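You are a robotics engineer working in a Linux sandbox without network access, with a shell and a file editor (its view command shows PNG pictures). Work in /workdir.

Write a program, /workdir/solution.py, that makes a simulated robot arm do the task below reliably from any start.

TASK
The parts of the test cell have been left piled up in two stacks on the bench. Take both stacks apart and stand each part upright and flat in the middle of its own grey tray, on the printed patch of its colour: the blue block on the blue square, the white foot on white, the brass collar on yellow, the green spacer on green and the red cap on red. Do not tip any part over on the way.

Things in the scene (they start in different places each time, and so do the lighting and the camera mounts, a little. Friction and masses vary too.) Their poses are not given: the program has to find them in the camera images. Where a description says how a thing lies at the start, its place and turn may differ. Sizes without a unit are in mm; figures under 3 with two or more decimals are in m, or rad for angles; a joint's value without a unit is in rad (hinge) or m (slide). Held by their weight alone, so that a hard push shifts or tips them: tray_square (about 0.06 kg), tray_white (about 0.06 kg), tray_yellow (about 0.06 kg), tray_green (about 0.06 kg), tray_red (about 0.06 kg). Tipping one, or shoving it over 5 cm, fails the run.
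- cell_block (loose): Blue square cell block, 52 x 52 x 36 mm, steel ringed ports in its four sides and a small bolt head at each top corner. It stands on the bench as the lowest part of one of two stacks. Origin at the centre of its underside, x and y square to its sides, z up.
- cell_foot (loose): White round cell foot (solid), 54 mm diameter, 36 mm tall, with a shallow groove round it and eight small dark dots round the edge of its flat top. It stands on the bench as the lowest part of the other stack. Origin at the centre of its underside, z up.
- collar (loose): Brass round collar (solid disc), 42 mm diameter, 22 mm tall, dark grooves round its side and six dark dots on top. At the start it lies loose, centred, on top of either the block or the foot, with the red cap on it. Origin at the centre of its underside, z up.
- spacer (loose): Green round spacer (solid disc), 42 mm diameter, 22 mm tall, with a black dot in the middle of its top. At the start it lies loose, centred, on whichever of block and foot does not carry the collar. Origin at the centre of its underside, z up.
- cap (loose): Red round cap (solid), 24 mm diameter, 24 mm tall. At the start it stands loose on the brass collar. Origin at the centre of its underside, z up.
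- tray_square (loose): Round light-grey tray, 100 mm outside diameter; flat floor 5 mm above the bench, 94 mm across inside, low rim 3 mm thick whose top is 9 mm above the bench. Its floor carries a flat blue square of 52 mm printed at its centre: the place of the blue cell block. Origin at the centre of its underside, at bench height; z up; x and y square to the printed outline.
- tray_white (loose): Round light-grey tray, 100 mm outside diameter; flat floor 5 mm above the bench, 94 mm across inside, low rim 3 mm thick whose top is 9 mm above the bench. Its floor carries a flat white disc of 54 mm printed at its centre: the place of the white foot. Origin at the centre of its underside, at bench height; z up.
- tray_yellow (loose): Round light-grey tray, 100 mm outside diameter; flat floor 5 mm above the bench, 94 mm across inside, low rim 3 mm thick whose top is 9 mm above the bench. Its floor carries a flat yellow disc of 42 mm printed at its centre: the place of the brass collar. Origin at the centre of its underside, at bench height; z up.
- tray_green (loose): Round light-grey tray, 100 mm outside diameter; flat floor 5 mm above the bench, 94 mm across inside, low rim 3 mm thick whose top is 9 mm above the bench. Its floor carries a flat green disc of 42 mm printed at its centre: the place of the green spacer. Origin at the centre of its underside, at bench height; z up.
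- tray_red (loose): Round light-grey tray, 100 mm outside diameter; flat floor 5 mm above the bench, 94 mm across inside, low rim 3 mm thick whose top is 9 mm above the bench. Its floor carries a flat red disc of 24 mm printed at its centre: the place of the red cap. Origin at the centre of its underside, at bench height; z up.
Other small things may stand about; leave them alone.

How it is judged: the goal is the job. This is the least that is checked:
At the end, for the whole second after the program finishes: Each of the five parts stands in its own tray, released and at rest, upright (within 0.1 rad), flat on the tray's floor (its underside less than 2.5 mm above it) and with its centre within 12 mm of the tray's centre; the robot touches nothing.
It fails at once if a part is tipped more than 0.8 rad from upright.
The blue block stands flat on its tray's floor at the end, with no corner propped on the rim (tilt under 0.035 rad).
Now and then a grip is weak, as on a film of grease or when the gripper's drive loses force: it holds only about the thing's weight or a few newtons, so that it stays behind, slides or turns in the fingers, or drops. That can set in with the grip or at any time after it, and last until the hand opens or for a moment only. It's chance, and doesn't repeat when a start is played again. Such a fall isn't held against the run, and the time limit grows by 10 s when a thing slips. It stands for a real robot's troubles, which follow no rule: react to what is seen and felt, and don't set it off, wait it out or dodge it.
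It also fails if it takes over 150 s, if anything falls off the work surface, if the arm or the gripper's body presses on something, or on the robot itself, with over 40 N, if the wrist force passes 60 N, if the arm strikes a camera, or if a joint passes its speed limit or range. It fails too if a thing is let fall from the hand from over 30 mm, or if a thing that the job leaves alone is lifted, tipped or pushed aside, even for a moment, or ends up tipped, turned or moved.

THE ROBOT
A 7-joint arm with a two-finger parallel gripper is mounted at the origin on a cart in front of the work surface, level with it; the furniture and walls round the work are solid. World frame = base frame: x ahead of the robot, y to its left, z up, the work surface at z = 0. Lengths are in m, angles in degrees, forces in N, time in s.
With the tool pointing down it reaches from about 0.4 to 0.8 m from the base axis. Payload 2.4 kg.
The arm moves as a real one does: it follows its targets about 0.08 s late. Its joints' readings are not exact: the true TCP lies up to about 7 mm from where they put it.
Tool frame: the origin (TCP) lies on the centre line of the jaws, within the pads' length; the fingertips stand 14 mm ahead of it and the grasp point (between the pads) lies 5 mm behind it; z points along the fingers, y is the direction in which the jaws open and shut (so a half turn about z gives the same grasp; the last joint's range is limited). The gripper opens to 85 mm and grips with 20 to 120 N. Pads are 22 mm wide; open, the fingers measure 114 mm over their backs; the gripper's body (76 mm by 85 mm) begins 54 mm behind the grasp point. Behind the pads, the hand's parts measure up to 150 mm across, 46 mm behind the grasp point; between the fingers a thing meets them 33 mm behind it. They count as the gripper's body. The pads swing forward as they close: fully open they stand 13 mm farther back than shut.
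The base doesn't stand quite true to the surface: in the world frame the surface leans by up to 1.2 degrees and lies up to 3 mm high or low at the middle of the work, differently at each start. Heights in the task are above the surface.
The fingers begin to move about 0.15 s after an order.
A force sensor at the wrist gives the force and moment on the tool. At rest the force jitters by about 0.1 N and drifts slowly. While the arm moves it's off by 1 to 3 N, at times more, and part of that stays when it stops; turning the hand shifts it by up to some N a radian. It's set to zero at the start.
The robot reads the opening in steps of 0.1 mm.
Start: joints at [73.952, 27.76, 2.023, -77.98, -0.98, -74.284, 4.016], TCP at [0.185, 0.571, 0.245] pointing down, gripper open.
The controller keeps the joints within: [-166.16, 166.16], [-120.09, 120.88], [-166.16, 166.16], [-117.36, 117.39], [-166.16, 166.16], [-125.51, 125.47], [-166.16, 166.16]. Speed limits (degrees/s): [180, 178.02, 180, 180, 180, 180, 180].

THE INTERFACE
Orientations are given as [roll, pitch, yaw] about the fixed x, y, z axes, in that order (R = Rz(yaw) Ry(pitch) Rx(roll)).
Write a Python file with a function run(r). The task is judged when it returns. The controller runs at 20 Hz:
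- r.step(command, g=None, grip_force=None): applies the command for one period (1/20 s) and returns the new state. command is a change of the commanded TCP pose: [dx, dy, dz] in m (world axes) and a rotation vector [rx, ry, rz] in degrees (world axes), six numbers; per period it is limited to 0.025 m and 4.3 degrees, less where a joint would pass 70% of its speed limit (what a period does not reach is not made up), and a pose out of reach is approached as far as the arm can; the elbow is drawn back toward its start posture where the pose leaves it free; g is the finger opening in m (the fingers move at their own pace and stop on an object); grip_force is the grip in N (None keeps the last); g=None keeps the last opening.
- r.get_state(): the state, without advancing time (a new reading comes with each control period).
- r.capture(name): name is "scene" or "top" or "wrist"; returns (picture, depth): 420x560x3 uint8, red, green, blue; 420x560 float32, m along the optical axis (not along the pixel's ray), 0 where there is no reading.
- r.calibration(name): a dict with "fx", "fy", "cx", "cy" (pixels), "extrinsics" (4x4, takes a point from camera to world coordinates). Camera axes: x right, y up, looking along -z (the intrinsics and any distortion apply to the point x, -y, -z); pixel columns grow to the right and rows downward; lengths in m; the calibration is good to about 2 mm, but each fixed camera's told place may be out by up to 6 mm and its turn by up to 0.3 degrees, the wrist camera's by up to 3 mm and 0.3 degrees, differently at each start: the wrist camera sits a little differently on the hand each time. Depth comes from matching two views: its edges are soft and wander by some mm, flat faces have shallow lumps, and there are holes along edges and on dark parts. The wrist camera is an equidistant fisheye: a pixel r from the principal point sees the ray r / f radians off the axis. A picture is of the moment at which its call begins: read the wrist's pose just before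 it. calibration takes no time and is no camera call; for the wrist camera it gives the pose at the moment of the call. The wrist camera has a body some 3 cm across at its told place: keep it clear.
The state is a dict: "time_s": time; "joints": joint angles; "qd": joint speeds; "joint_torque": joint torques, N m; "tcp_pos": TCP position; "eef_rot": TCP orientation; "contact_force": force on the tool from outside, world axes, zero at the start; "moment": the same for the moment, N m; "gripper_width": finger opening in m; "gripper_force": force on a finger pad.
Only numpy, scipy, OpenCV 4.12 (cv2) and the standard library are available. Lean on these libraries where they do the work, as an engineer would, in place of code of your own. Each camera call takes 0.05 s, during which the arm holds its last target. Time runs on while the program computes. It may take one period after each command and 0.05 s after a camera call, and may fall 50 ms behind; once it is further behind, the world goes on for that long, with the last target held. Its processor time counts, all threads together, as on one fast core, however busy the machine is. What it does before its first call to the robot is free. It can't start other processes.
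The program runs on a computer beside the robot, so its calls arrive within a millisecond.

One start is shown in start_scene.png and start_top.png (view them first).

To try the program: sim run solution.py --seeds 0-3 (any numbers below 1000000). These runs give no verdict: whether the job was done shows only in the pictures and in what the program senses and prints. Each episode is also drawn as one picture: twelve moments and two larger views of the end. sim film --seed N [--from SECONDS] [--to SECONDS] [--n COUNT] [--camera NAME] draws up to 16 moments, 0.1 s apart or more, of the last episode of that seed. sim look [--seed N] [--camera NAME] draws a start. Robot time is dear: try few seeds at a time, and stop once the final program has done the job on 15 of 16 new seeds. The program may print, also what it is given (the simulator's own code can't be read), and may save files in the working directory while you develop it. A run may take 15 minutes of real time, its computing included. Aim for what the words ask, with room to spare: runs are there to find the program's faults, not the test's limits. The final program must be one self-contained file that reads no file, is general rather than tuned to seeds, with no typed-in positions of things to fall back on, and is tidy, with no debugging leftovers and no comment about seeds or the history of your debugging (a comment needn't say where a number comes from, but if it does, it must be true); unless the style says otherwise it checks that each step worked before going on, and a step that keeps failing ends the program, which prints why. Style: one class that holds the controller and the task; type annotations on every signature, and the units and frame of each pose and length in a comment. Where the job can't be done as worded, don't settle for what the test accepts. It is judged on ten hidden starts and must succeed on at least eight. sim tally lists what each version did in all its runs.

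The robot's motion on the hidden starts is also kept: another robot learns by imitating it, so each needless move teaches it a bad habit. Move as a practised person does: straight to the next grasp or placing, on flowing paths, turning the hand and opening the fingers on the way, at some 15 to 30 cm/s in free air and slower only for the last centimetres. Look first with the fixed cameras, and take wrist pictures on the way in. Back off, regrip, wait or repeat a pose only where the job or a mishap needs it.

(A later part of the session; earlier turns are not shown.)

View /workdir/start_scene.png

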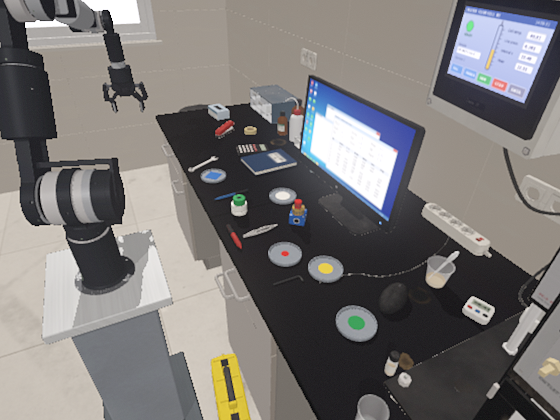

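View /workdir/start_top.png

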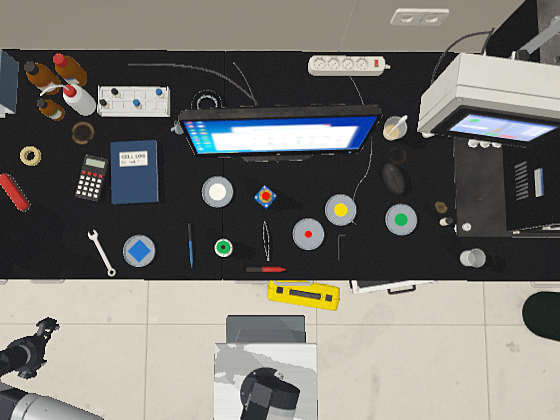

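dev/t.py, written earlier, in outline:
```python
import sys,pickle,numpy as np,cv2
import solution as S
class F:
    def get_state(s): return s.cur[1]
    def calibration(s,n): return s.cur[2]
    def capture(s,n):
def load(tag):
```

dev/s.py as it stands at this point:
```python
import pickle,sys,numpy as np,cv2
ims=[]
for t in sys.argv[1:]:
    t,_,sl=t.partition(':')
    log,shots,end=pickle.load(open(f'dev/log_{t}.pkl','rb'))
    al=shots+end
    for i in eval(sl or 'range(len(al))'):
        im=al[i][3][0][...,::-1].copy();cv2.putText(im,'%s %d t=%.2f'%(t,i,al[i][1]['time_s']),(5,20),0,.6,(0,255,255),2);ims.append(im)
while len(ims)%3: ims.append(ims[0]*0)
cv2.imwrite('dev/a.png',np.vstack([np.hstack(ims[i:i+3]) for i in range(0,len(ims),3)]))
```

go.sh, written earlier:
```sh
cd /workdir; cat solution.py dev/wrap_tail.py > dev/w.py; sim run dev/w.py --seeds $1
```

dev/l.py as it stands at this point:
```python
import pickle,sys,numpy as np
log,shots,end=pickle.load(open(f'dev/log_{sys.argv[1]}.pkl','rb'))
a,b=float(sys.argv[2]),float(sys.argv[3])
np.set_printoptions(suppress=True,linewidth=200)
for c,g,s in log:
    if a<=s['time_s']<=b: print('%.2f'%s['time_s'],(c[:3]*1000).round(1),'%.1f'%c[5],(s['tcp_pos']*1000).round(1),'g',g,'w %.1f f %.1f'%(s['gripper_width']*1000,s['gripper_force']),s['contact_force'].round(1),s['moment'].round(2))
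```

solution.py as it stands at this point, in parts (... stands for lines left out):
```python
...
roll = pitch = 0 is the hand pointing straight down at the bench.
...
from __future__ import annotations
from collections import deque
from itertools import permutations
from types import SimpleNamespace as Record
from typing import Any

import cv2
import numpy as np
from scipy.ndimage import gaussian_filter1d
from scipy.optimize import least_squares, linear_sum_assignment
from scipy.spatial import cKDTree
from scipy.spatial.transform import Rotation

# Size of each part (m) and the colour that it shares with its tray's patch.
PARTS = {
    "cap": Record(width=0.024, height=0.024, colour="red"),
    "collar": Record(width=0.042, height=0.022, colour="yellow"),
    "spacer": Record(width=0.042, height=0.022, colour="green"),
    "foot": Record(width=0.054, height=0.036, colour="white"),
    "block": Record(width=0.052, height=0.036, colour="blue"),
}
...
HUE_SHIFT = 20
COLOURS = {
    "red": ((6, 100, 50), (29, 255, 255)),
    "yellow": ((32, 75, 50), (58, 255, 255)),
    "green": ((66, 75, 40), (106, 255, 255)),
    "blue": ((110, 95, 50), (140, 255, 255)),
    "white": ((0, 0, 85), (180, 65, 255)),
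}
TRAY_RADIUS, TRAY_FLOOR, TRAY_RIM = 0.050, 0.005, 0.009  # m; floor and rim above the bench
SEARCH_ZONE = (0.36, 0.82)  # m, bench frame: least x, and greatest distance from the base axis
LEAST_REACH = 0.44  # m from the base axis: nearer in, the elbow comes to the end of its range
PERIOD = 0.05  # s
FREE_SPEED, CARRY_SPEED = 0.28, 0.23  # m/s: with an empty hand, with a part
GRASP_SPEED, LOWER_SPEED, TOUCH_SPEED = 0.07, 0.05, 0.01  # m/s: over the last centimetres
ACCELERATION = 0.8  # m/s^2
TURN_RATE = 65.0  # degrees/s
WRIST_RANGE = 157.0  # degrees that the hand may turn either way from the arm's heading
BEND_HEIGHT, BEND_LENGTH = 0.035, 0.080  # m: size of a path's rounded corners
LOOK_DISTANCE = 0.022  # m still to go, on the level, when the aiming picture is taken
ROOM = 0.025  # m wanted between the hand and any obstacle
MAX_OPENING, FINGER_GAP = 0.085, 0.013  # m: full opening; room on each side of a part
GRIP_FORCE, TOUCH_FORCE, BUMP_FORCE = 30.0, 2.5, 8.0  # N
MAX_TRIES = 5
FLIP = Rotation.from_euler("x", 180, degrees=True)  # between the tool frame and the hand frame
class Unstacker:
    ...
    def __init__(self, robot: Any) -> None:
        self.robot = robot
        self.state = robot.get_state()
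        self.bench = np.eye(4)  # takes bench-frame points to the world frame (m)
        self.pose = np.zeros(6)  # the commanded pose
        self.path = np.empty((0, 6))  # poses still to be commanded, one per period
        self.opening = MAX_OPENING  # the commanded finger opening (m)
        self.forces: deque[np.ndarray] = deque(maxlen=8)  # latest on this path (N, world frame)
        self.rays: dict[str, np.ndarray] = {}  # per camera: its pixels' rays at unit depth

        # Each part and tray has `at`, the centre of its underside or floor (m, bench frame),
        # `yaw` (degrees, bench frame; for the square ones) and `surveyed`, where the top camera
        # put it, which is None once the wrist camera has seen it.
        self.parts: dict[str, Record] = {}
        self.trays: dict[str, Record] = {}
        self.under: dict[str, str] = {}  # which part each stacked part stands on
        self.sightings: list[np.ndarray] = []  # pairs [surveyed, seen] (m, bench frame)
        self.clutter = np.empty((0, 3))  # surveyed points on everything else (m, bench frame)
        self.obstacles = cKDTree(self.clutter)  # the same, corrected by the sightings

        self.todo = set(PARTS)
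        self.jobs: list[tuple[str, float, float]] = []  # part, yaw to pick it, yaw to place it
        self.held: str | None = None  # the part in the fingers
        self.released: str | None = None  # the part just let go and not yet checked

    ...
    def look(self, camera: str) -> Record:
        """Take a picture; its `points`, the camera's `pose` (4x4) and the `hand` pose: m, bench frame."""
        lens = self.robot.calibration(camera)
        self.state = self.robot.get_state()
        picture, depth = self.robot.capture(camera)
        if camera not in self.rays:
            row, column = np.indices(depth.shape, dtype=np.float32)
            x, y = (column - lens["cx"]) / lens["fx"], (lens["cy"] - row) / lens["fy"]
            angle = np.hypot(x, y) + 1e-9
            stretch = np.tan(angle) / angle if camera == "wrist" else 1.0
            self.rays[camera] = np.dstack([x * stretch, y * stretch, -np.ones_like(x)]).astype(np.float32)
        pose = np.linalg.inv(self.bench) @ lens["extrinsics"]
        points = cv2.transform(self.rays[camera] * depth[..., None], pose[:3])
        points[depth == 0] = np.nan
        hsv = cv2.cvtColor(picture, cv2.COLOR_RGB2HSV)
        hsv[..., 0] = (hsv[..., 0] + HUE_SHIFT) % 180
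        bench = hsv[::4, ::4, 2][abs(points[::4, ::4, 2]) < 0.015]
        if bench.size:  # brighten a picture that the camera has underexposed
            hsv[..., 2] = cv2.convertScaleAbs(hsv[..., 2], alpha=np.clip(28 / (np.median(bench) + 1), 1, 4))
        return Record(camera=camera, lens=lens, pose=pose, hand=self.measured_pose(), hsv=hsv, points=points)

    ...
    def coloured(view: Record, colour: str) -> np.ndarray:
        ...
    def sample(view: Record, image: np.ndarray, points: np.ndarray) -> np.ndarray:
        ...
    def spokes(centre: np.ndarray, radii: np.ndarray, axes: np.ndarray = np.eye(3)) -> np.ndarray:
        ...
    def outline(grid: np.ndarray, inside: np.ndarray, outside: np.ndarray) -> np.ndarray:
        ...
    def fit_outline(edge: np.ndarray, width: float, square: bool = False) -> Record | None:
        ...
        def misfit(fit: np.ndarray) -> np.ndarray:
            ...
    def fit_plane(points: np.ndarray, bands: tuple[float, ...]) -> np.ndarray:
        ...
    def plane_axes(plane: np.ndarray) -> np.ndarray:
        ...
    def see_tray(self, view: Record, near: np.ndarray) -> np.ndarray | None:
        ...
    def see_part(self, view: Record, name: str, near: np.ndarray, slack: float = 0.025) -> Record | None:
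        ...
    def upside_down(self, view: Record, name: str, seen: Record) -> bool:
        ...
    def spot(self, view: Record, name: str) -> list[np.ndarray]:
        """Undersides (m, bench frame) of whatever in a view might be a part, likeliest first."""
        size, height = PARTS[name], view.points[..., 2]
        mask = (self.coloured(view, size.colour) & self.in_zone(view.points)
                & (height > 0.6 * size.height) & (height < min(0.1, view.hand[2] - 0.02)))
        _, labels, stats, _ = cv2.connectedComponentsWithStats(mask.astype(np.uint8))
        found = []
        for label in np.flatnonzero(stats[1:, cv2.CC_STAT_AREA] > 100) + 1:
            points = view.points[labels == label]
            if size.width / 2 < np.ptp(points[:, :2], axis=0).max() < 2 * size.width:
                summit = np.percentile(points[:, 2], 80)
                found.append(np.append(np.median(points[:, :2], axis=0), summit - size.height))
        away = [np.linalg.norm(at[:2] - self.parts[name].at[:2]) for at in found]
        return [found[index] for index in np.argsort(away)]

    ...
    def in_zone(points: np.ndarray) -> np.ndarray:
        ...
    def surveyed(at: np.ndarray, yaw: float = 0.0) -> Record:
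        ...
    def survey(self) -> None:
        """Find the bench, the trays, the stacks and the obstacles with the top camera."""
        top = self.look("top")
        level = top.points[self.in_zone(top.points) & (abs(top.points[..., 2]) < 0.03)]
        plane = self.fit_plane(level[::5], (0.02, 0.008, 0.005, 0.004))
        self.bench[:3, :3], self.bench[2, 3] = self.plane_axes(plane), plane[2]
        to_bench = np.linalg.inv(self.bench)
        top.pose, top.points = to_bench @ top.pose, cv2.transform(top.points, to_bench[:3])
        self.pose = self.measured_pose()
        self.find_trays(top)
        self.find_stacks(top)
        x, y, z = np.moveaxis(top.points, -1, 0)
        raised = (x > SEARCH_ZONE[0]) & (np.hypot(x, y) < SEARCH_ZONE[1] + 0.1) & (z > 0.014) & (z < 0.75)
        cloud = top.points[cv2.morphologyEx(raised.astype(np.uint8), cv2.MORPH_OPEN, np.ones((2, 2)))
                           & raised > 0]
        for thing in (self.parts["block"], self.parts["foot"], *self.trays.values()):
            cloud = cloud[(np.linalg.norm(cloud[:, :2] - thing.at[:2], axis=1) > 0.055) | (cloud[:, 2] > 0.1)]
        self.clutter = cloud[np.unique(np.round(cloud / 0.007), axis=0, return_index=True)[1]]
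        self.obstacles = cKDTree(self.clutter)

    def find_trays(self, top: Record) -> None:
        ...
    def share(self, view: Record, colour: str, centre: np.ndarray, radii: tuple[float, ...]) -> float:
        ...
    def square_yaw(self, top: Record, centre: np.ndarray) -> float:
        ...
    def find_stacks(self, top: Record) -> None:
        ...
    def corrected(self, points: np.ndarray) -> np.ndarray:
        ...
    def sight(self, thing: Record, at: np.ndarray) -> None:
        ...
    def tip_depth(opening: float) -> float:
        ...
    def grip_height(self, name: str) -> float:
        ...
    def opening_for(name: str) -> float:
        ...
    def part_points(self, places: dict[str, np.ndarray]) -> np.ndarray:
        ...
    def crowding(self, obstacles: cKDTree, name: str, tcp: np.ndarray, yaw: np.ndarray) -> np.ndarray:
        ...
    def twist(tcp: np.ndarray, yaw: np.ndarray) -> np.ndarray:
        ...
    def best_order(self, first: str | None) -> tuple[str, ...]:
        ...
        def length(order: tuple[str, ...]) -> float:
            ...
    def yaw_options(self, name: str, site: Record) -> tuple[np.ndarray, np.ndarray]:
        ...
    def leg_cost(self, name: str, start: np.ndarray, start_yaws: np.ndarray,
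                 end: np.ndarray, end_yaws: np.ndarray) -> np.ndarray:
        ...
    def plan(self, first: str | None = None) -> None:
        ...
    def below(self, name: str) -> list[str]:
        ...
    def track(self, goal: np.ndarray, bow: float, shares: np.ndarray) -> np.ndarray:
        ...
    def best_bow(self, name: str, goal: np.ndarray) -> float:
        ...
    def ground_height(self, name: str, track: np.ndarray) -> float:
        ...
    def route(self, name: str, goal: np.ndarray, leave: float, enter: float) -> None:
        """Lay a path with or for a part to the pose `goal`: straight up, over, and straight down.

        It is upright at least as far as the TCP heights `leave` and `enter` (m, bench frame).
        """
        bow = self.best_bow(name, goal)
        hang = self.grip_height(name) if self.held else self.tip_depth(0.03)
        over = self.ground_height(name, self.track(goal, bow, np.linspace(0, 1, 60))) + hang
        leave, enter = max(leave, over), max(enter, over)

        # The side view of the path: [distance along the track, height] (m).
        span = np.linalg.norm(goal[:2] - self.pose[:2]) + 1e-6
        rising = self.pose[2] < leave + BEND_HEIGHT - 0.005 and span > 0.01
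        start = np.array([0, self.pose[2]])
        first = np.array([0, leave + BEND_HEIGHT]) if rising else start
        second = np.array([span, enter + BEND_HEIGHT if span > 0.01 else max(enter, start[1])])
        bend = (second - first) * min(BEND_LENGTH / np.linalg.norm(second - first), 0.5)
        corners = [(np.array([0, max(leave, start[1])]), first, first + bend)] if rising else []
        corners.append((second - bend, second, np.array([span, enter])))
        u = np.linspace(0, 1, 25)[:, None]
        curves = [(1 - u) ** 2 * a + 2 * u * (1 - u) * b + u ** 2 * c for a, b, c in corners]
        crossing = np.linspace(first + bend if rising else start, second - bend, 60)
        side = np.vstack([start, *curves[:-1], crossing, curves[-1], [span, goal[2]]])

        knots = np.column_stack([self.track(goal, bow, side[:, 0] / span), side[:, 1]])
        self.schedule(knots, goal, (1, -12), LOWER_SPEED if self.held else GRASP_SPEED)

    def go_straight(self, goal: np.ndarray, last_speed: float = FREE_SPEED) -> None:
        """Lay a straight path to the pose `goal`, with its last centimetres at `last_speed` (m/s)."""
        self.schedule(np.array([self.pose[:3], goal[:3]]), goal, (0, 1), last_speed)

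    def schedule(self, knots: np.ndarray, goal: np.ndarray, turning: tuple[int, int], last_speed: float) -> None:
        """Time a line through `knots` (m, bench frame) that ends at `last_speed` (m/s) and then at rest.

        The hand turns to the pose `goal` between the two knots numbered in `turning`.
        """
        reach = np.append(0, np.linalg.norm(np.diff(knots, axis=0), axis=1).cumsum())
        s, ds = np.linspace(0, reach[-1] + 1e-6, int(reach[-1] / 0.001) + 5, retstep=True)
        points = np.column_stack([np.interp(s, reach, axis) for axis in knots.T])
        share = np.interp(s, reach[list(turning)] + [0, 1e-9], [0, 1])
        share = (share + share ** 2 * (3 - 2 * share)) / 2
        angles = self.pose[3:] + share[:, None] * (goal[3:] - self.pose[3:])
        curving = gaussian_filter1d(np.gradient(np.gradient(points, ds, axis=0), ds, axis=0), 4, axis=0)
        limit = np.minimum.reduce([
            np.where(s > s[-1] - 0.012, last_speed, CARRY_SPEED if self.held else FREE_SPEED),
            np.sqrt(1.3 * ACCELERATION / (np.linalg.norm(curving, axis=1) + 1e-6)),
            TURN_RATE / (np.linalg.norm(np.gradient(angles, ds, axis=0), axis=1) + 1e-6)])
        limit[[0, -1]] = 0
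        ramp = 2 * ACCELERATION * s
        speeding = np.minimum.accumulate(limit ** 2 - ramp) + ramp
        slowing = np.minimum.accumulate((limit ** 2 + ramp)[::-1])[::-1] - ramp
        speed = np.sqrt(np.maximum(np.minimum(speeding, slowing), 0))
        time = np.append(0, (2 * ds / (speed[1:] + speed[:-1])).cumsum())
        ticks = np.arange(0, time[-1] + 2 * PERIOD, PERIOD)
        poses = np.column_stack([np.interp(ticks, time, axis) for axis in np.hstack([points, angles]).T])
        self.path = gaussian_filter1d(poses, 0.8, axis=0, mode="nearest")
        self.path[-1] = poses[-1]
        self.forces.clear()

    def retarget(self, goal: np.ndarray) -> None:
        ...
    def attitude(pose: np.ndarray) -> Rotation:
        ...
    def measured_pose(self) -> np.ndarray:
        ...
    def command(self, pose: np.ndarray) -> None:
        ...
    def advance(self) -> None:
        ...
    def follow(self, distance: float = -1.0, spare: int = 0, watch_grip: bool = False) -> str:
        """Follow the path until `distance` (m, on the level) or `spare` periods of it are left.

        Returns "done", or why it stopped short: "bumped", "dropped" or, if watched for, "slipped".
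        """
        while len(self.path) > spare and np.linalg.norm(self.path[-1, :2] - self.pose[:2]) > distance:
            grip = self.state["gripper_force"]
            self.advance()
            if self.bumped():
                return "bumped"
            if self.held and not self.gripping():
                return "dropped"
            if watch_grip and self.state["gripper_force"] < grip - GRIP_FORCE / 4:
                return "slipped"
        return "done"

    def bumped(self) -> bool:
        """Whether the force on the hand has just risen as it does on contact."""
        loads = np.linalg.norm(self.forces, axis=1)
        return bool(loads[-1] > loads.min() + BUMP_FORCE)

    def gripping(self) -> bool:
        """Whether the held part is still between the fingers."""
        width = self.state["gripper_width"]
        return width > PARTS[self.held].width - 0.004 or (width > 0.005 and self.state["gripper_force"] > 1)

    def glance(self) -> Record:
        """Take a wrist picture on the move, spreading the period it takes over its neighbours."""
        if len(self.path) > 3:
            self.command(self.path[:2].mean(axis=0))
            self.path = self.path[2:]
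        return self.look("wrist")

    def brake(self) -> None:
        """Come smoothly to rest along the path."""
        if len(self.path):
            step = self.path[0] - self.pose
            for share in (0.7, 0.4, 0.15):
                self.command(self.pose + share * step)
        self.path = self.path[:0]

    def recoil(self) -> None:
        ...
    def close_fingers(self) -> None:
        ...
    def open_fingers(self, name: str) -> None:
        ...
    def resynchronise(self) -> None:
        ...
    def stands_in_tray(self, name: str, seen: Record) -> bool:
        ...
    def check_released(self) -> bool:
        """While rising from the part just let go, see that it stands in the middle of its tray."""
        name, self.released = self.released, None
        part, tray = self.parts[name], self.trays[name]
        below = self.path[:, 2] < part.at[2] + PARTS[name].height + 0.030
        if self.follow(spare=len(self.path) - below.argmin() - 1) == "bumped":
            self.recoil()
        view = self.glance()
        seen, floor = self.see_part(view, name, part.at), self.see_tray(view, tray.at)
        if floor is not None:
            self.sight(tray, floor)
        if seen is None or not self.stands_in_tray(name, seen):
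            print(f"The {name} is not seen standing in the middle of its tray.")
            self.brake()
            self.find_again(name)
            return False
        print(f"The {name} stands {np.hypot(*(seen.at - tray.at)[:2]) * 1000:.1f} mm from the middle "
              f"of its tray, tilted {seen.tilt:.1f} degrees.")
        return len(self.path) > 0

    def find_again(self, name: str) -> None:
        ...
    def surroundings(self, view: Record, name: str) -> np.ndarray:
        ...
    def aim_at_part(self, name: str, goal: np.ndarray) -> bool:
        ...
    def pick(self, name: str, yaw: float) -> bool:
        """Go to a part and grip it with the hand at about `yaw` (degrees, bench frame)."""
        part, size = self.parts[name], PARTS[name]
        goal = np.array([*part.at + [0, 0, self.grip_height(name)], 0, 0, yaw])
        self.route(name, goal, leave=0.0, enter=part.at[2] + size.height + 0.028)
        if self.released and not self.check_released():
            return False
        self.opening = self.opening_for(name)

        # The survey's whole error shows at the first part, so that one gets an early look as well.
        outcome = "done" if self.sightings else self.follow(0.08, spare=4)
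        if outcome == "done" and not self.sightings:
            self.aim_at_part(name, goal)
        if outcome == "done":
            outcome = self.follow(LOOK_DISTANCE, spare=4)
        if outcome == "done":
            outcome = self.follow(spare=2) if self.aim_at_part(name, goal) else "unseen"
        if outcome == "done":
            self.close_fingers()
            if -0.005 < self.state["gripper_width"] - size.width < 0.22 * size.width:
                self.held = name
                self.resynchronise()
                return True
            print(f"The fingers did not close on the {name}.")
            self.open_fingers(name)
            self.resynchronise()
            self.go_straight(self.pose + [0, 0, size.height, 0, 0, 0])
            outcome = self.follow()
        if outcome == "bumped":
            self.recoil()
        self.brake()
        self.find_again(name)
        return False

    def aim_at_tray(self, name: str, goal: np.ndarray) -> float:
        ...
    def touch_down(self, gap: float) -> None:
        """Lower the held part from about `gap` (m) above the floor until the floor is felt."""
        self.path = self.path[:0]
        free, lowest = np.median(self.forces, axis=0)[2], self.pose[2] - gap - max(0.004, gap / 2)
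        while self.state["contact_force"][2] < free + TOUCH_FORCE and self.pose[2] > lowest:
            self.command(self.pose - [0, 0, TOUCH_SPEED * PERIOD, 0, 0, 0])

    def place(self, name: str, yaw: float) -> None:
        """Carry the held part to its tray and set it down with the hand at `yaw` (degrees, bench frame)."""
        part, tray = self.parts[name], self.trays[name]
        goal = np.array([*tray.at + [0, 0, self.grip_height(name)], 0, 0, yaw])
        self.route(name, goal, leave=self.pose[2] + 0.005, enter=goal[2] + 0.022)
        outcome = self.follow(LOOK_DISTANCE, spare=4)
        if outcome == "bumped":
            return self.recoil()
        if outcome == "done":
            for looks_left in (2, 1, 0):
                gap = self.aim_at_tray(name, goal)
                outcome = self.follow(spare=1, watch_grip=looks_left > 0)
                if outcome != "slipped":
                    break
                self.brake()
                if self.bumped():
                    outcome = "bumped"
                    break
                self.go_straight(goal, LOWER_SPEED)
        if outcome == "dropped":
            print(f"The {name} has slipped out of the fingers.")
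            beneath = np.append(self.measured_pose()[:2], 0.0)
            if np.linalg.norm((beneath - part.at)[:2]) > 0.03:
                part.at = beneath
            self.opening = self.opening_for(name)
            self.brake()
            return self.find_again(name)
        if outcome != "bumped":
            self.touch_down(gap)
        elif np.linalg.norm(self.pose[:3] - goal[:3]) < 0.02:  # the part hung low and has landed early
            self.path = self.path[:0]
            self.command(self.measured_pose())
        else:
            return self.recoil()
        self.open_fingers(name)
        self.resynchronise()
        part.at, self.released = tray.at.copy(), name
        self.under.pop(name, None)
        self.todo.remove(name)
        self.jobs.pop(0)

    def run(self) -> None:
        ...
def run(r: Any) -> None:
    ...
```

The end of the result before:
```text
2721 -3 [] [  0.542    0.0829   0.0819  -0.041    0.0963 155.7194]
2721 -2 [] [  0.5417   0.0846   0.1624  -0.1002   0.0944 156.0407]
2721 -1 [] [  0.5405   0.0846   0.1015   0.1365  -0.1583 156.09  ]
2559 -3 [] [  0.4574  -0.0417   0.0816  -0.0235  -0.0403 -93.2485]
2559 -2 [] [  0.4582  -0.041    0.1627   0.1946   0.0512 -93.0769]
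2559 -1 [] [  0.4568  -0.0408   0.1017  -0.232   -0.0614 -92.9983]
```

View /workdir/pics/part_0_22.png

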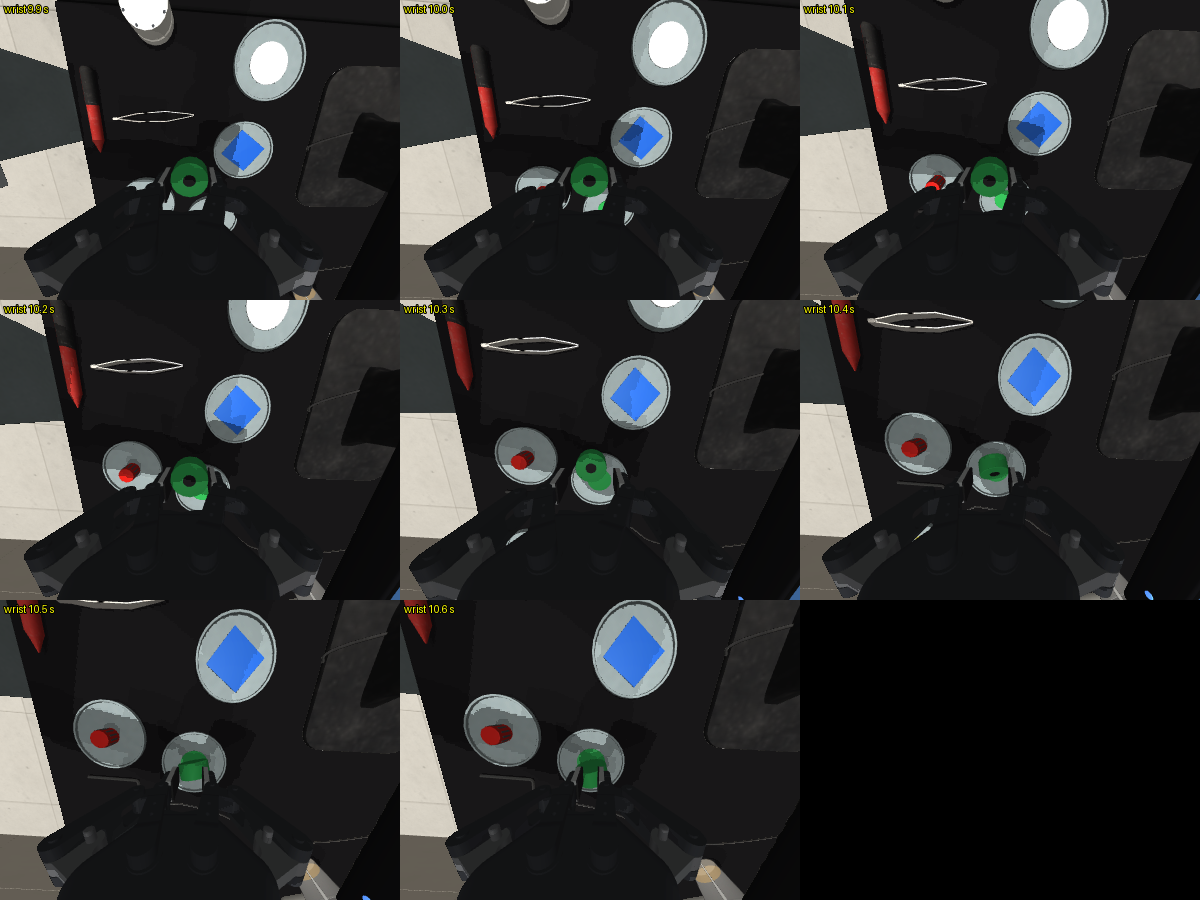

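```bash
cd /workdir; cat > dev/t8.py <<'E'
import sys
sys.path.insert(0,'/workdir/dev')
from t import *
np.set_printoptions(precision=4)
for tag in('2721','2559'):
    u,f,log,shots,end=load(tag)
    f.cur=shots[-3];v=u.look('wrist');h=v.points[...,2];print('bench',np.median(h[abs(h)<.015]))
    m=u.coloured(v,'yellow')&u.in_zone(v.points)&(h>.0132)&(h<.062)
    n,l,st,c=cv2.connectedComponentsWithStats(m.astype('u1'))
    for k in range(1,n):
        if st[k,4]>30: print(st[k],np.ptp(v.points[l==k],axis=0),np.median(h[l==k]))
    y,x=(270,265) if tag=='2721' else (215,150);print(v.hsv[y,x],v.points[y,x],shots[-3][3][0][y,x])
E
python3 dev/t8.py
```

```text
bench -0.00910383
[ 46 152 254] [0.5741 0.0707 0.0114] [254 234 103]
bench -0.01037637
[ 41 162 241] [ 0.5325 -0.0512  0.0112] [241 195  88]
```

```bash
cd /workdir; python3 - <<'E'
s=open('solution.py').read()
def rep(a,b):
    global s
    assert s.count(a)==1,a
    s=s.replace(a,b)
rep('''        """Take a picture; its `points`, the camera's `pose` (4x4) and the `hand` pose: m, bench frame."""
''','''        """Take a picture.

        Its `points`, the camera's `pose` (4x4), the `hand` pose and `ground`, the height at which
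        this view shows the bench, are in m in the bench frame.
        """
''')
rep('''        picture, depth = self.robot.capture(camera)
''','''        hand = self.measured_pose()
        picture, depth = self.robot.capture(camera)
        self.state = self.robot.get_state()
''')
rep('''        bench = hsv[::4, ::4, 2][abs(points[::4, ::4, 2]) < 0.015]
        if bench.size:  # brighten a picture that the camera has underexposed
            hsv[..., 2] = cv2.convertScaleAbs(hsv[..., 2], alpha=np.clip(28 / (np.median(bench) + 1), 1, 4))
        return Record(camera=camera, lens=lens, pose=pose, hand=self.measured_pose(), hsv=hsv, points=points)
''','''        heights, brightness, ground = points[::4, ::4, 2], hsv[::4, ::4, 2], 0.0
        bench = abs(heights) < 0.022
        if bench.any():
            ground = float(np.median(heights[bench]))
            gain = np.clip(28 / (np.median(brightness[bench]) + 1), 1, 4)  # makes up for underexposure
            hsv[..., 2] = cv2.convertScaleAbs(hsv[..., 2], alpha=gain)
        return Record(camera=camera, lens=lens, pose=pose, hand=hand, hsv=hsv, points=points, ground=ground)
''')
rep("[0.018])","[0.022])")
rep("(height > 0.6 * size.height) & (height < min(0.1, view.hand[2] - 0.02)))","(height > view.ground + 0.6 * size.height) & (height < min(0.11, view.hand[2] - 0.02)))")
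rep('''            grip = self.state["gripper_force"]
            self.advance()
            if self.bumped():
                return "bumped"
            if self.held and not self.gripping():
                return "dropped"
            if watch_grip and self.state["gripper_force"] < grip - GRIP_FORCE / 4:
                return "slipped"
        return "done"
''','''            if self.dropped():
                break
            grip = self.state["gripper_force"]
            self.advance()
            if self.bumped():
                return "bumped"
            if watch_grip and self.state["gripper_force"] < grip - GRIP_FORCE / 4:
                return "slipped"
        return "dropped" if self.dropped() else "done"
''')
a=s.index("    def gripping(self)");b=s.index("    def glance(")
s=s[:a]+'''    def dropped(self) -> bool:
        """Whether the held part has gone: the fingers have closed past where it was."""
        if self.held is None:
            return False
        lost_width = PARTS[self.held].width - self.state["gripper_width"]  # m
        return bool(lost_width > (0.0015 if self.state["gripper_force"] < 1 else 0.006))

'''+s[b:]
rep('''        """Come smoothly to rest along the path."""
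        if len(self.path):
            step = self.path[0] - self.pose
''','''        """Come smoothly to rest along the path, but stop sinking at once."""
        if len(self.path):
            step = self.path[0] - self.pose
            step[2] = max(step[2], 0)
''')
rep('''                if self.bumped():
                    outcome = "bumped"
                    break
''','''                if self.dropped() or self.bumped():
                    outcome = "dropped" if self.dropped() else "bumped"
                    break
''')
rep('''            beneath = np.append(self.measured_pose()[:2], 0.0)
''','''            beneath = np.append(self.measured_pose()[:2], tray.at[2] - TRAY_FLOOR)  # m, bench frame
''')
open('solution.py','w').write(s)
E
cat solution.py dev/wrap_tail.py dev/inj.py > dev/wi.py; sim run dev/wi.py --seeds 21-24 | grep -v -E "WEAK|drawn"
```

```text
seed 21: ran (39.89 s, 0.34 s of it while the program computed)
  peaks (forces smoothed over 0.04 s; joint_speed as a share of its limit): {'wrist_N': 12.53, 'joint_speed': 0.41}
  printed:
    The cap stands 0.6 mm from the middle of its tray, tilted 0.2 degrees.
      INJECT collar [0.601 0.038 0.079] 10.43
    The collar has slipped out of the fingers.
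      found collar [ 0.575  0.07  -0.01 ] 11.53 [('collar', 114, 138)]
    The collar stands 0.6 mm from the middle of its tray, tilted 0.7 degrees.
      INJECT block [0.648 0.004 0.029] 17.72
    The block has slipped out of the fingers.
      found block [ 0.634  0.022 -0.01 ] 18.87 [('block', 76, 122)]
    The block stands 0.3 mm from the middle of its tray, tilted 0.6 degrees.
      INJECT spacer [ 0.601 -0.236  0.069] 26.09
    The spacer has slipped out of the fingers.
      found spacer [ 0.603 -0.293 -0.002] 27.34 [('spacer', 41, 53)]
    The spacer stands 1.6 mm from the middle of its tray, tilted 0.6 degrees.
      INJECT foot [ 0.506 -0.281  0.072] 34.04
    The foot has slipped out of the fingers.
      found foot [ 0.478 -0.361 -0.003] 35.19 [('foot', 77, 83)]
    The foot stands 0.8 mm from the middle of its tray, tilted 0.4 degrees.
    All five parts stand in their trays.
    log 2721
    moving force max 4.2 at 17.77 j4 110.0 j7 154.0
seed 22: ran (14.14 s, 0.14 s of it while the program computed)
  peaks (forces smoothed over 0.04 s; joint_speed as a share of its limit): {'wrist_N': 14.79, 'joint_speed': 0.2}
  printed:
    The cap stands 1.4 mm from the middle of its tray, tilted 0.4 degrees.
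      INJECT spacer [ 0.55  -0.103  0.077] 10.09
    The spacer has slipped out of the fingers.
    Stopped: the spacer is not found standing anywhere; it may have fallen over.
    log 0498
    moving force max 3.3 at 6.89 j4 110.5 j7 111.0
seed 23: ran (12.97 s, 0.12 s of it while the program computed)
  peaks (forces smoothed over 0.04 s; joint_speed as a share of its limit): {'wrist_N': 15.8, 'joint_speed': 0.36}
  printed:
    The cap stands 1.2 mm from the middle of its tray, tilted 0.3 degrees.
      INJECT spacer [0.527 0.017 0.084] 10.53
    The spacer has slipped out of the fingers.
    Stopped: the spacer has landed upside down.
    log 7160
    moving force max 4.1 at 7.88 j4 110.0 j7 57.6
seed 24: ran (51.22 s, 0.57 s of it while the program computed)
  peaks (forces smoothed over 0.04 s; joint_speed as a share of its limit): {'wrist_N': 36.4, 'joint_speed': 0.49}
  printed:
      INJECT spacer [0.466 0.193 0.074] 3.57
    The spacer has slipped out of the fingers.
      found spacer [ 0.487  0.159 -0.   ] 4.77 [('spacer', 60, 78)]
    The spacer stands 2.2 mm from the middle of its tray, tilted 0.5 degrees.
      INJECT block [0.504 0.042 0.08 ] 11.81
    The block has slipped out of the fingers.
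      found block [ 0.555 -0.032 -0.005] 12.91 [('block', 133, 90)]
    The block is not seen standing in the middle of its tray.
      found block [ 0.55  -0.112  0.002] 19.05 [('block', 91, 0)]
    The block stands 4.4 mm from the middle of its tray, tilted 0.3 degrees.
    The cap stands 1.0 mm from the middle of its tray, tilted 0.8 degrees.
      INJECT collar [ 0.626 -0.115  0.089] 32.15
    The collar has slipped out of the fingers.
      found collar [ 0.62  -0.17  -0.005] 33.25 [('collar', -37, -49)]
    The collar stands 0.6 mm from the middle of its tray, tilted 0.2 degrees.
      INJECT foot [0.532 0.025 0.094] 42.81
    The foot has slipped out of the fingers.
      found foot [ 0.545 -0.028 -0.005] 43.91 [('foot', -91, -91)]
    The foot stands 1.2 mm from the middle of its tray, tilted 0.2 degrees.
    All five parts stand in their trays.
    log 3892
    moving force max 3.9 at 10.16 j4 106.4 j7 155.0
4 run
```

```bash
cd /workdir; sed -i 's/(0.0015 if self.state\["gripper_force"\] < 1/(0.0025 if self.state["gripper_force"] < 1/' solution.py; python3 - <<'E'
import pickle,numpy as np
log,shots,end=pickle.load(open('dev/log_3892.pkl','rb'))
np.set_printoptions(suppress=True,linewidth=200)
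for c,g,s in log:
    if np.linalg.norm(s['contact_force'])>14: print('%.2f'%s['time_s'],(c[:3]*1000).round(1),(s['tcp_pos']*1000).round(1),g,'%.1f'%(s['gripper_width']*1e3),s['contact_force'].round(1))
print([(i,round(s[1]['time_s'],1)) for i,s in enumerate(shots)])
E
python3 dev/s.py 3892:8,9,10,11,12,13,14,15,16; cp dev/a.png dev/b.png; bash dev/go.sh 25 | tee dev/o.txt; cat > dev/p.py <<'E'
import pickle,sys,numpy as np,cv2
log,shots,end=pickle.load(open(f'dev/log_{sys.argv[1]}.pkl','rb'))
t=np.array([s['time_s'] for _,_,s in log]);P=np.array([s['tcp_pos'] for _,_,s in log]);v=np.linalg.norm(np.diff(P,axis=0),axis=1)/np.diff(t)
im=np.full((900,1600,3),255,'u1')
def pl(x,y,c): cv2.polylines(im,[np.column_stack([x,y]).astype('i4')],False,c,1,cv2.LINE_AA)
k=1550/t[-1];pl(t[1:]*k,320-v*1000,(200,0,0));pl(t*k,320-P[:,2]*1000,(0,150,0));pl(t*k,320-np.array([s['gripper_width'] for _,_,s in log])*1000,(0,0,200))
for y in(0,100,200,300): cv2.line(im,(0,320-y),(1600,320-y),(210,210,210))
pl(800-P[:,1]*1400,890-P[:,2]*1400,(0,0,0));pl(800-P[:,1]*1400,650-(P[:,0]-.4)*1000,(150,0,150))
cv2.imwrite('dev/a.png',im)
E
python3 dev/p.py $(grep -oP 'log \K\d+' dev/o.txt)
```

View /workdir/dev/b.png

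View /workdir/dev/a.png

```text
4.07 [ 0.5 -0.1  0. ] [485.3 144.   42.2] 0.068 20.2 [-3.7 -9.7 57.4]
4.12 [ 0.2 -0.   0. ] [486.8 144.6  42.8] 0.068 12.6 [-3.6  0.7 15.4]
5.96 [0. 0. 0.] [487.1 159.4  24.2] 0.0 40.9 [-4.8 -1.  13.3]
7.51 [0. 0. 0.] [488.  146.6  24.1] 0.068 40.8 [-2.   0.4 15.1]
7.56 [0. 0. 0.] [488.  146.6  24.1] 0.068 40.8 [-1.9 -0.5 14.1]
41.11 [0. 0. 0.] [581.  287.4  26. ] 0.0 52.9 [ 0.7  1.8 22.4]
45.56 [0. 0. 0.] [544.3 -29.6  19.5] 0.0 52.9 [ 1.6  1.3 22.3]
[(0, 0.0), (1, 1.3), (2, 1.6), (3, 3.8), (4, 4.7), (5, 4.9), (6, 6.1), (7, 8.1), (8, 9.0), (9, 12.9), (10, 13.3), (11, 15.6), (12, 18.2), (13, 19.0), (14, 19.2), (15, 20.3), (16, 23.1), (17, 24.6), (18, 27.0), (19, 28.3), (20, 29.2), (21, 33.2), (22, 33.8), (23, 36.8), (24, 38.2), (25, 40.3), (26, 43.9), (27, 44.3), (28, 48.0), (29, 49.5)]
seed 25: ran (29.62 s, 0.17 s of it while the program computed)
  peaks (forces smoothed over 0.04 s; joint_speed as a share of its limit): {'wrist_N': 16.32, 'joint_speed': 0.3}
  printed:
    The spacer stands 0.5 mm from the middle of its tray, tilted 0.9 degrees.
    The foot stands 1.3 mm from the middle of its tray, tilted 0.6 degrees.
    The cap stands 0.7 mm from the middle of its tray, tilted 0.4 degrees.
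    The collar stands 0.9 mm from the middle of its tray, tilted 1.0 degrees.
    The block stands 0.3 mm from the middle of its tray, tilted 0.7 degrees.
    All five parts stand in their trays.
    log 1273
    WEAK t=3.58 z=0.088 v=0.23 [(28.6, 40.7), (10.0, 41.3), (6.1, 41.4), (34.1, 40.4), (34.1, 40.4), (34.1, 40.4), (34.1, 40.4), (34.1, 40.4), (34.1, 40.4), (34.1, 40.4), (34.1, 40.4), (34.1, 40.4), (34.1, 40.4), (34.1, 40.4), (34.1, 40.4)]
    moving force max 3.7 at 7.67 j4 115.6 j7 151.6
seed 25 drawn, picture: /workdir/pics/film_44_25.png
1 run
```

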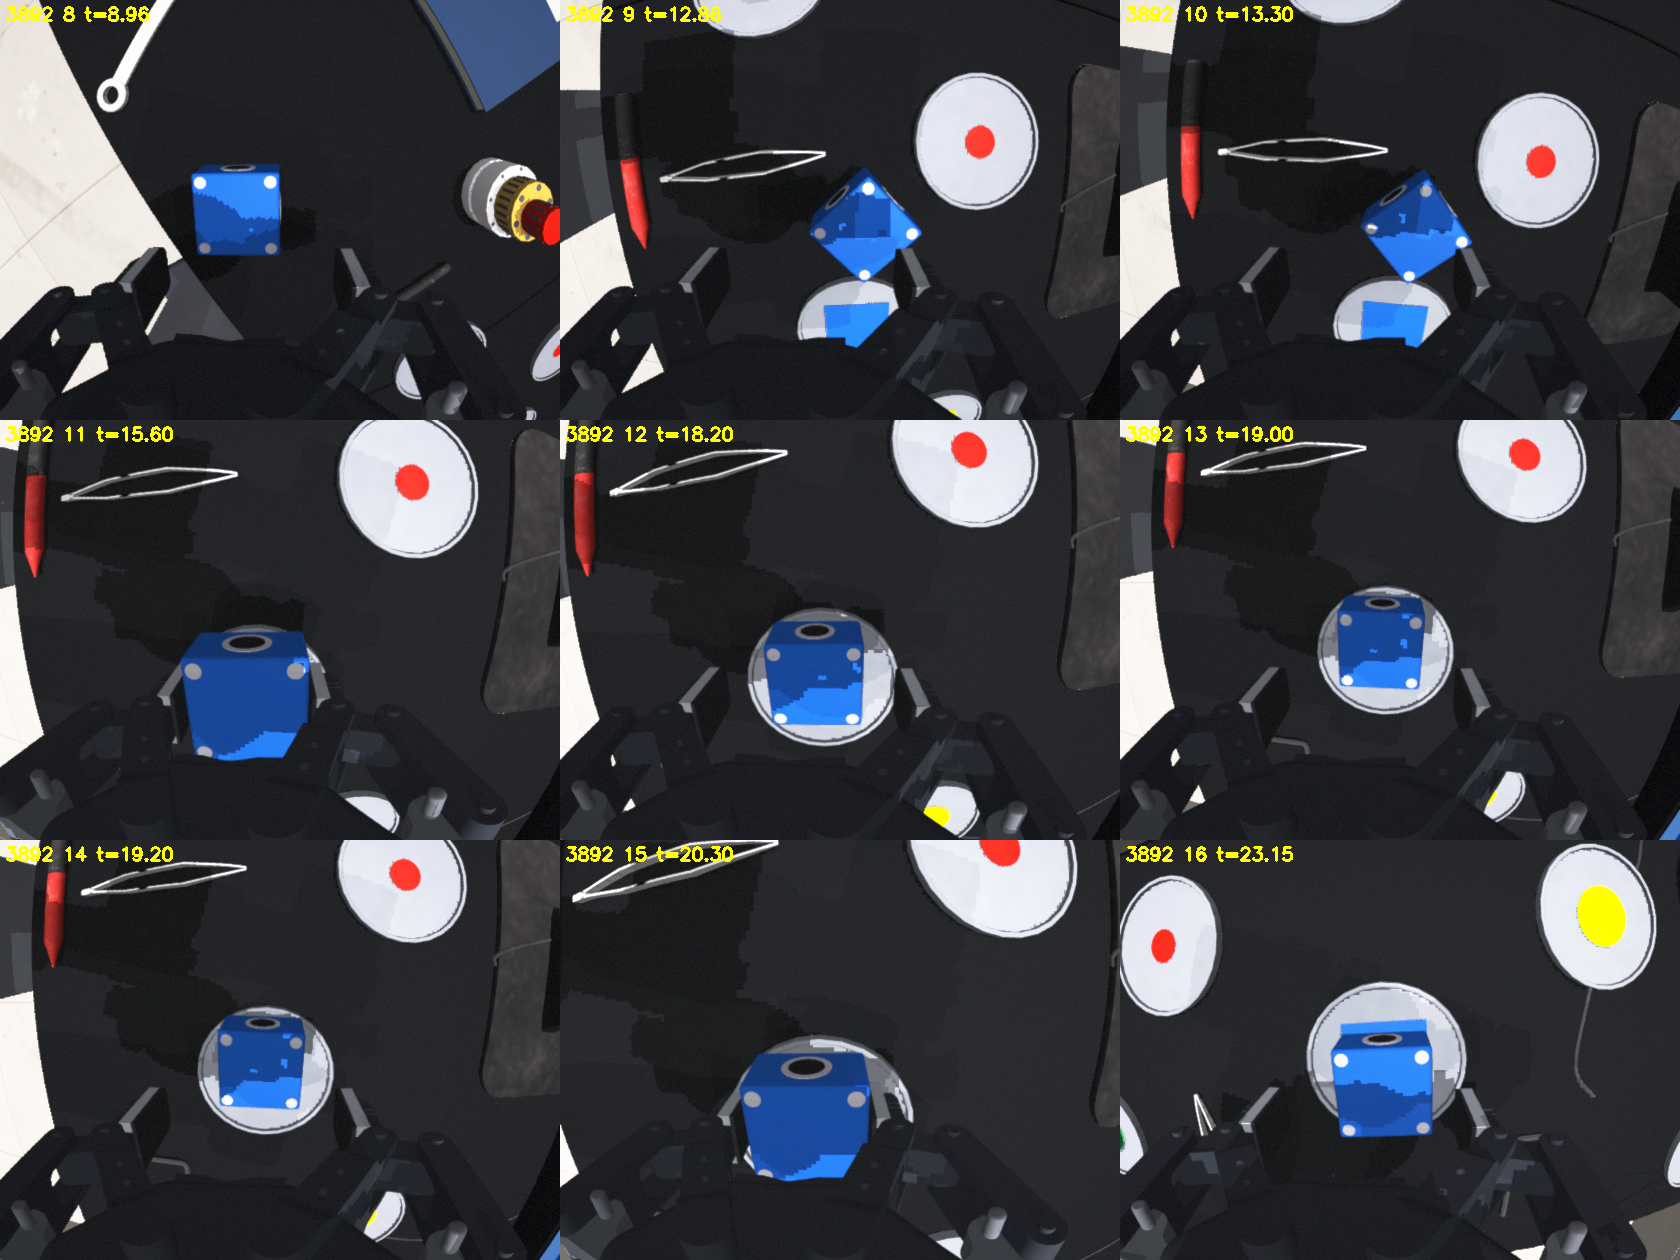

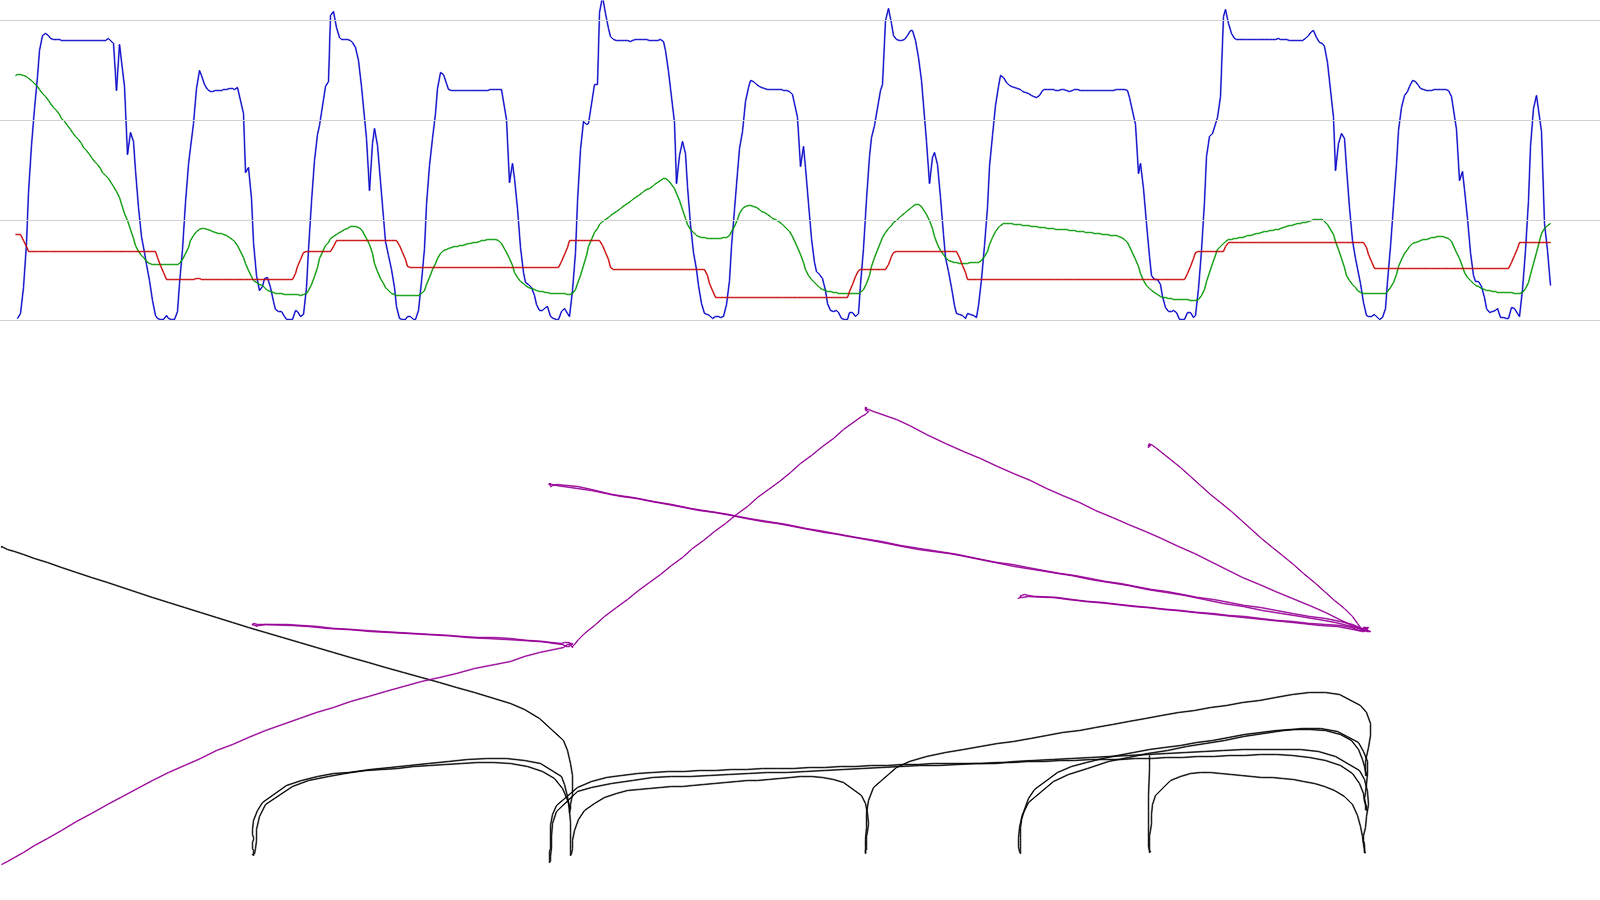

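```bash
cd /workdir; python3 - <<'E'
s=open('solution.py').read()
def rep(a,b):
    global s
    assert s.count(a)==1,a
    s=s.replace(a,b)
rep('''        self.schedule(knots, goal, (1, -12), LOWER_SPEED if self.held else GRASP_SPEED)
''','''        speeds = (CARRY_SPEED, LOWER_SPEED) if self.held else (FREE_SPEED, GRASP_SPEED)
        self.schedule(knots, goal, (1, -12), *speeds)
''')
rep('''last_speed: float = FREE_SPEED) -> None:
        """Lay a straight path to the pose `goal`, with its last centimetres at `last_speed` (m/s)."""
        self.schedule(np.array([self.pose[:3], goal[:3]]), goal, (0, 1), last_speed)
''','''speed: float = FREE_SPEED) -> None:
        """Lay a straight path to the pose `goal` at `speed` (m/s)."""
        self.schedule(np.array([self.pose[:3], goal[:3]]), goal, (0, 1), speed, speed)
''')
rep('''turning: tuple[int, int], last_speed: float) -> None:
        """Time a line through `knots` (m, bench frame) that ends at `last_speed` (m/s) and then at rest.
''','''turning: tuple[int, int],
                 top_speed: float, last_speed: float) -> None:
        """Time a line through `knots` (m, bench frame): at `top_speed`, at the end at `last_speed` (m/s).
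''')
rep("last_speed, CARRY_SPEED if self.held else FREE_SPEED)","last_speed, top_speed)")
a=s.index("    def place(self");b=s.index('''        if outcome == "dropped":
            print''')
s=s[:a]+'''    def lower(self, name: str, goal: np.ndarray) -> str:
        """Bring the held part down to the pose `goal` and onto the floor; returns as `follow` does.

        If the grip gives, the hand stops, looks again and goes on slowly.
        """
        gap = self.aim_at_tray(name, goal)
        firm = self.state["gripper_force"] > 0.75 * GRIP_FORCE
        outcome = self.follow(spare=1, watch_grip=True) if firm else "slipped"
        if outcome == "slipped":
            self.brake()
            if self.dropped() or self.bumped():
                return "dropped" if self.dropped() else "bumped"
            self.go_straight(goal, LOWER_SPEED)
            gap = self.aim_at_tray(name, goal)
            outcome = self.follow(spare=1)
        if outcome == "done":
            self.touch_down(gap)
        return outcome

    def place(self, name: str, yaw: float) -> None:
        """Carry the held part to its tray and set it down with the hand at `yaw` (degrees, bench frame)."""
        part, tray = self.parts[name], self.trays[name]
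        goal = np.array([*tray.at + [0, 0, self.grip_height(name)], 0, 0, yaw])
        self.route(name, goal, leave=self.pose[2] + 0.005, enter=goal[2] + 0.022)

        # With the camera trailing, the part hides the tray until the hand is nearly over it.
        way = goal[:2] - self.pose[:2]
        camera_lead = np.cos(np.arctan2(way[1], way[0]) - np.radians(yaw))
        outcome = self.follow(np.interp(camera_lead, (-0.7, 0.0), (0.4, 1.0)) * LOOK_DISTANCE, spare=4)
        if outcome == "done":
            outcome = self.lower(name, goal)
'''+s[b:]
rep('''        if outcome != "bumped":
            self.touch_down(gap)
        elif np.linalg.norm(self.pose[:3] - goal[:3]) < 0.02:  # the part hung low and has landed early
            self.path = self.path[:0]
            self.command(self.measured_pose())
        else:
            return self.recoil()
''','''        if outcome == "bumped":
            if np.linalg.norm(self.pose[:3] - goal[:3]) > 0.02:
                return self.recoil()
            self.path = self.path[:0]  # the part hung low and has landed early
            self.command(self.measured_pose())
''')
rep('''        cloud = top.points[cv2.morphologyEx(raised.astype(np.uint8), cv2.MORPH_OPEN, np.ones((2, 2)))
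                           & raised > 0]
''','''        cloud = top.points[binary_opening(raised, np.ones((2, 2)))]
''')
rep("import gaussian_filter1d","import binary_opening, gaussian_filter1d")
rep('''        # `yaw` (degrees, bench frame; for the square ones) and `surveyed`, where the top camera
        # put it, which is None once the wrist camera has seen it.
''','''        # `yaw` (degrees, bench frame; for the square ones) and `surveyed`, where the top camera
        # put it, which is None once the wrist camera has seen it. A part that has been dropped
        # also has `surroundings`, points on the low things beside it (m, bench frame).
''')
rep('''        """While rising from the part just let go, see that it stands in the middle of its tray."""
''','''        """While rising from the part just let go, see that it stands in the middle of its tray.

        Returns whether the hand can go on along its path.
        """
''')
open('solution.py','w').write(s)
E
cat >> dev/inj.py <<'E'
E
cat > dev/spy.py <<'E'

_oa=Unstacker.aim_at_tray
def _na(self,n,g):
    gap=_oa(self,n,g)
    if gap>.001: print('  UNSURE',n,self.trays[n].surveyed is None)
    return gap
Unstacker.aim_at_tray=_na
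E
cat dev/spy.py >> dev/wrap_tail.py;  bash dev/go.sh 26-29 | grep -v drawn; python3 -m pyflakes solution.py; awk 'length>120' solution.py
```

```text
seed 26: ran (26.2 s, 0.2 s of it while the program computed)
  peaks (forces smoothed over 0.04 s; joint_speed as a share of its limit): {'wrist_N': 15.84, 'joint_speed': 0.3}
  printed:
    The spacer stands 0.5 mm from the middle of its tray, tilted 0.9 degrees.
    The block stands 0.2 mm from the middle of its tray, tilted 0.7 degrees.
    The cap stands 0.4 mm from the middle of its tray, tilted 0.6 degrees.
    The collar stands 0.9 mm from the middle of its tray, tilted 0.5 degrees.
    The foot stands 1.1 mm from the middle of its tray, tilted 0.9 degrees.
    All five parts stand in their trays.
    log 9233
    moving force max 4.3 at 7.95 j4 108.7 j7 113.8
seed 27: ran (27.25 s, 0.15 s of it while the program computed)
  peaks (forces smoothed over 0.04 s; joint_speed as a share of its limit): {'wrist_N': 19.19, 'joint_speed': 0.37}
  printed:
    The spacer stands 0.3 mm from the middle of its tray, tilted 0.6 degrees.
    The cap stands 1.2 mm from the middle of its tray, tilted 0.8 degrees.
    The foot stands 0.5 mm from the middle of its tray, tilted 0.6 degrees.
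    The collar stands 1.0 mm from the middle of its tray, tilted 0.7 degrees.
    The block stands 1.0 mm from the middle of its tray, tilted 1.0 degrees.
    All five parts stand in their trays.
    log 2932
    moving force max 4.1 at 23.05 j4 100.9 j7 146.2
seed 28: ran (31.11 s, 0.21 s of it while the program computed)
  peaks (forces smoothed over 0.04 s; joint_speed as a share of its limit): {'wrist_N': 15.38, 'joint_speed': 0.24}
  printed:
    The cap stands 1.0 mm from the middle of its tray, tilted 0.7 degrees.
    The spacer stands 0.9 mm from the middle of its tray, tilted 0.3 degrees.
    The collar stands 0.4 mm from the middle of its tray, tilted 0.5 degrees.
    The block stands 0.2 mm from the middle of its tray, tilted 0.5 degrees.
    The foot stands 0.8 mm from the middle of its tray, tilted 0.7 degrees.
    All five parts stand in their trays.
    log 9275
    moving force max 3.7 at 19.41 j4 113.8 j7 135.9
seed 29: ran (24.96 s, 0.16 s of it while the program computed)
  peaks (forces smoothed over 0.04 s; joint_speed as a share of its limit): {'wrist_N': 14.89, 'joint_speed': 0.41}
  printed:
    The spacer stands 0.4 mm from the middle of its tray, tilted 0.6 degrees.
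    The cap stands 1.0 mm from the middle of its tray, tilted 1.3 degrees.
    The collar stands 0.6 mm from the middle of its tray, tilted 0.7 degrees.
    The foot stands 0.5 mm from the middle of its tray, tilted 0.5 degrees.
    The block stands 0.6 mm from the middle of its tray, tilted 0.6 degrees.
    All five parts stand in their trays.
    log 3479
    WEAK t=4.96 z=0.024 v=0.01 [(27.7, 40.7), (19.0, 41.0), (14.9, 41.1), (14.4, 41.1), (14.2, 41.1), (14.2, 41.1), (0.0, 47.0), (0.0, 54.3), (0.0, 61.7), (0.0, 67.5), (0.0, 68.0), (0.0, 68.0), (0.0, 68.0), (0.0, 68.0), (0.0, 68.0)]
    moving force max 3.7 at 18.46 j4 105.4 j7 134.6
4 run
```

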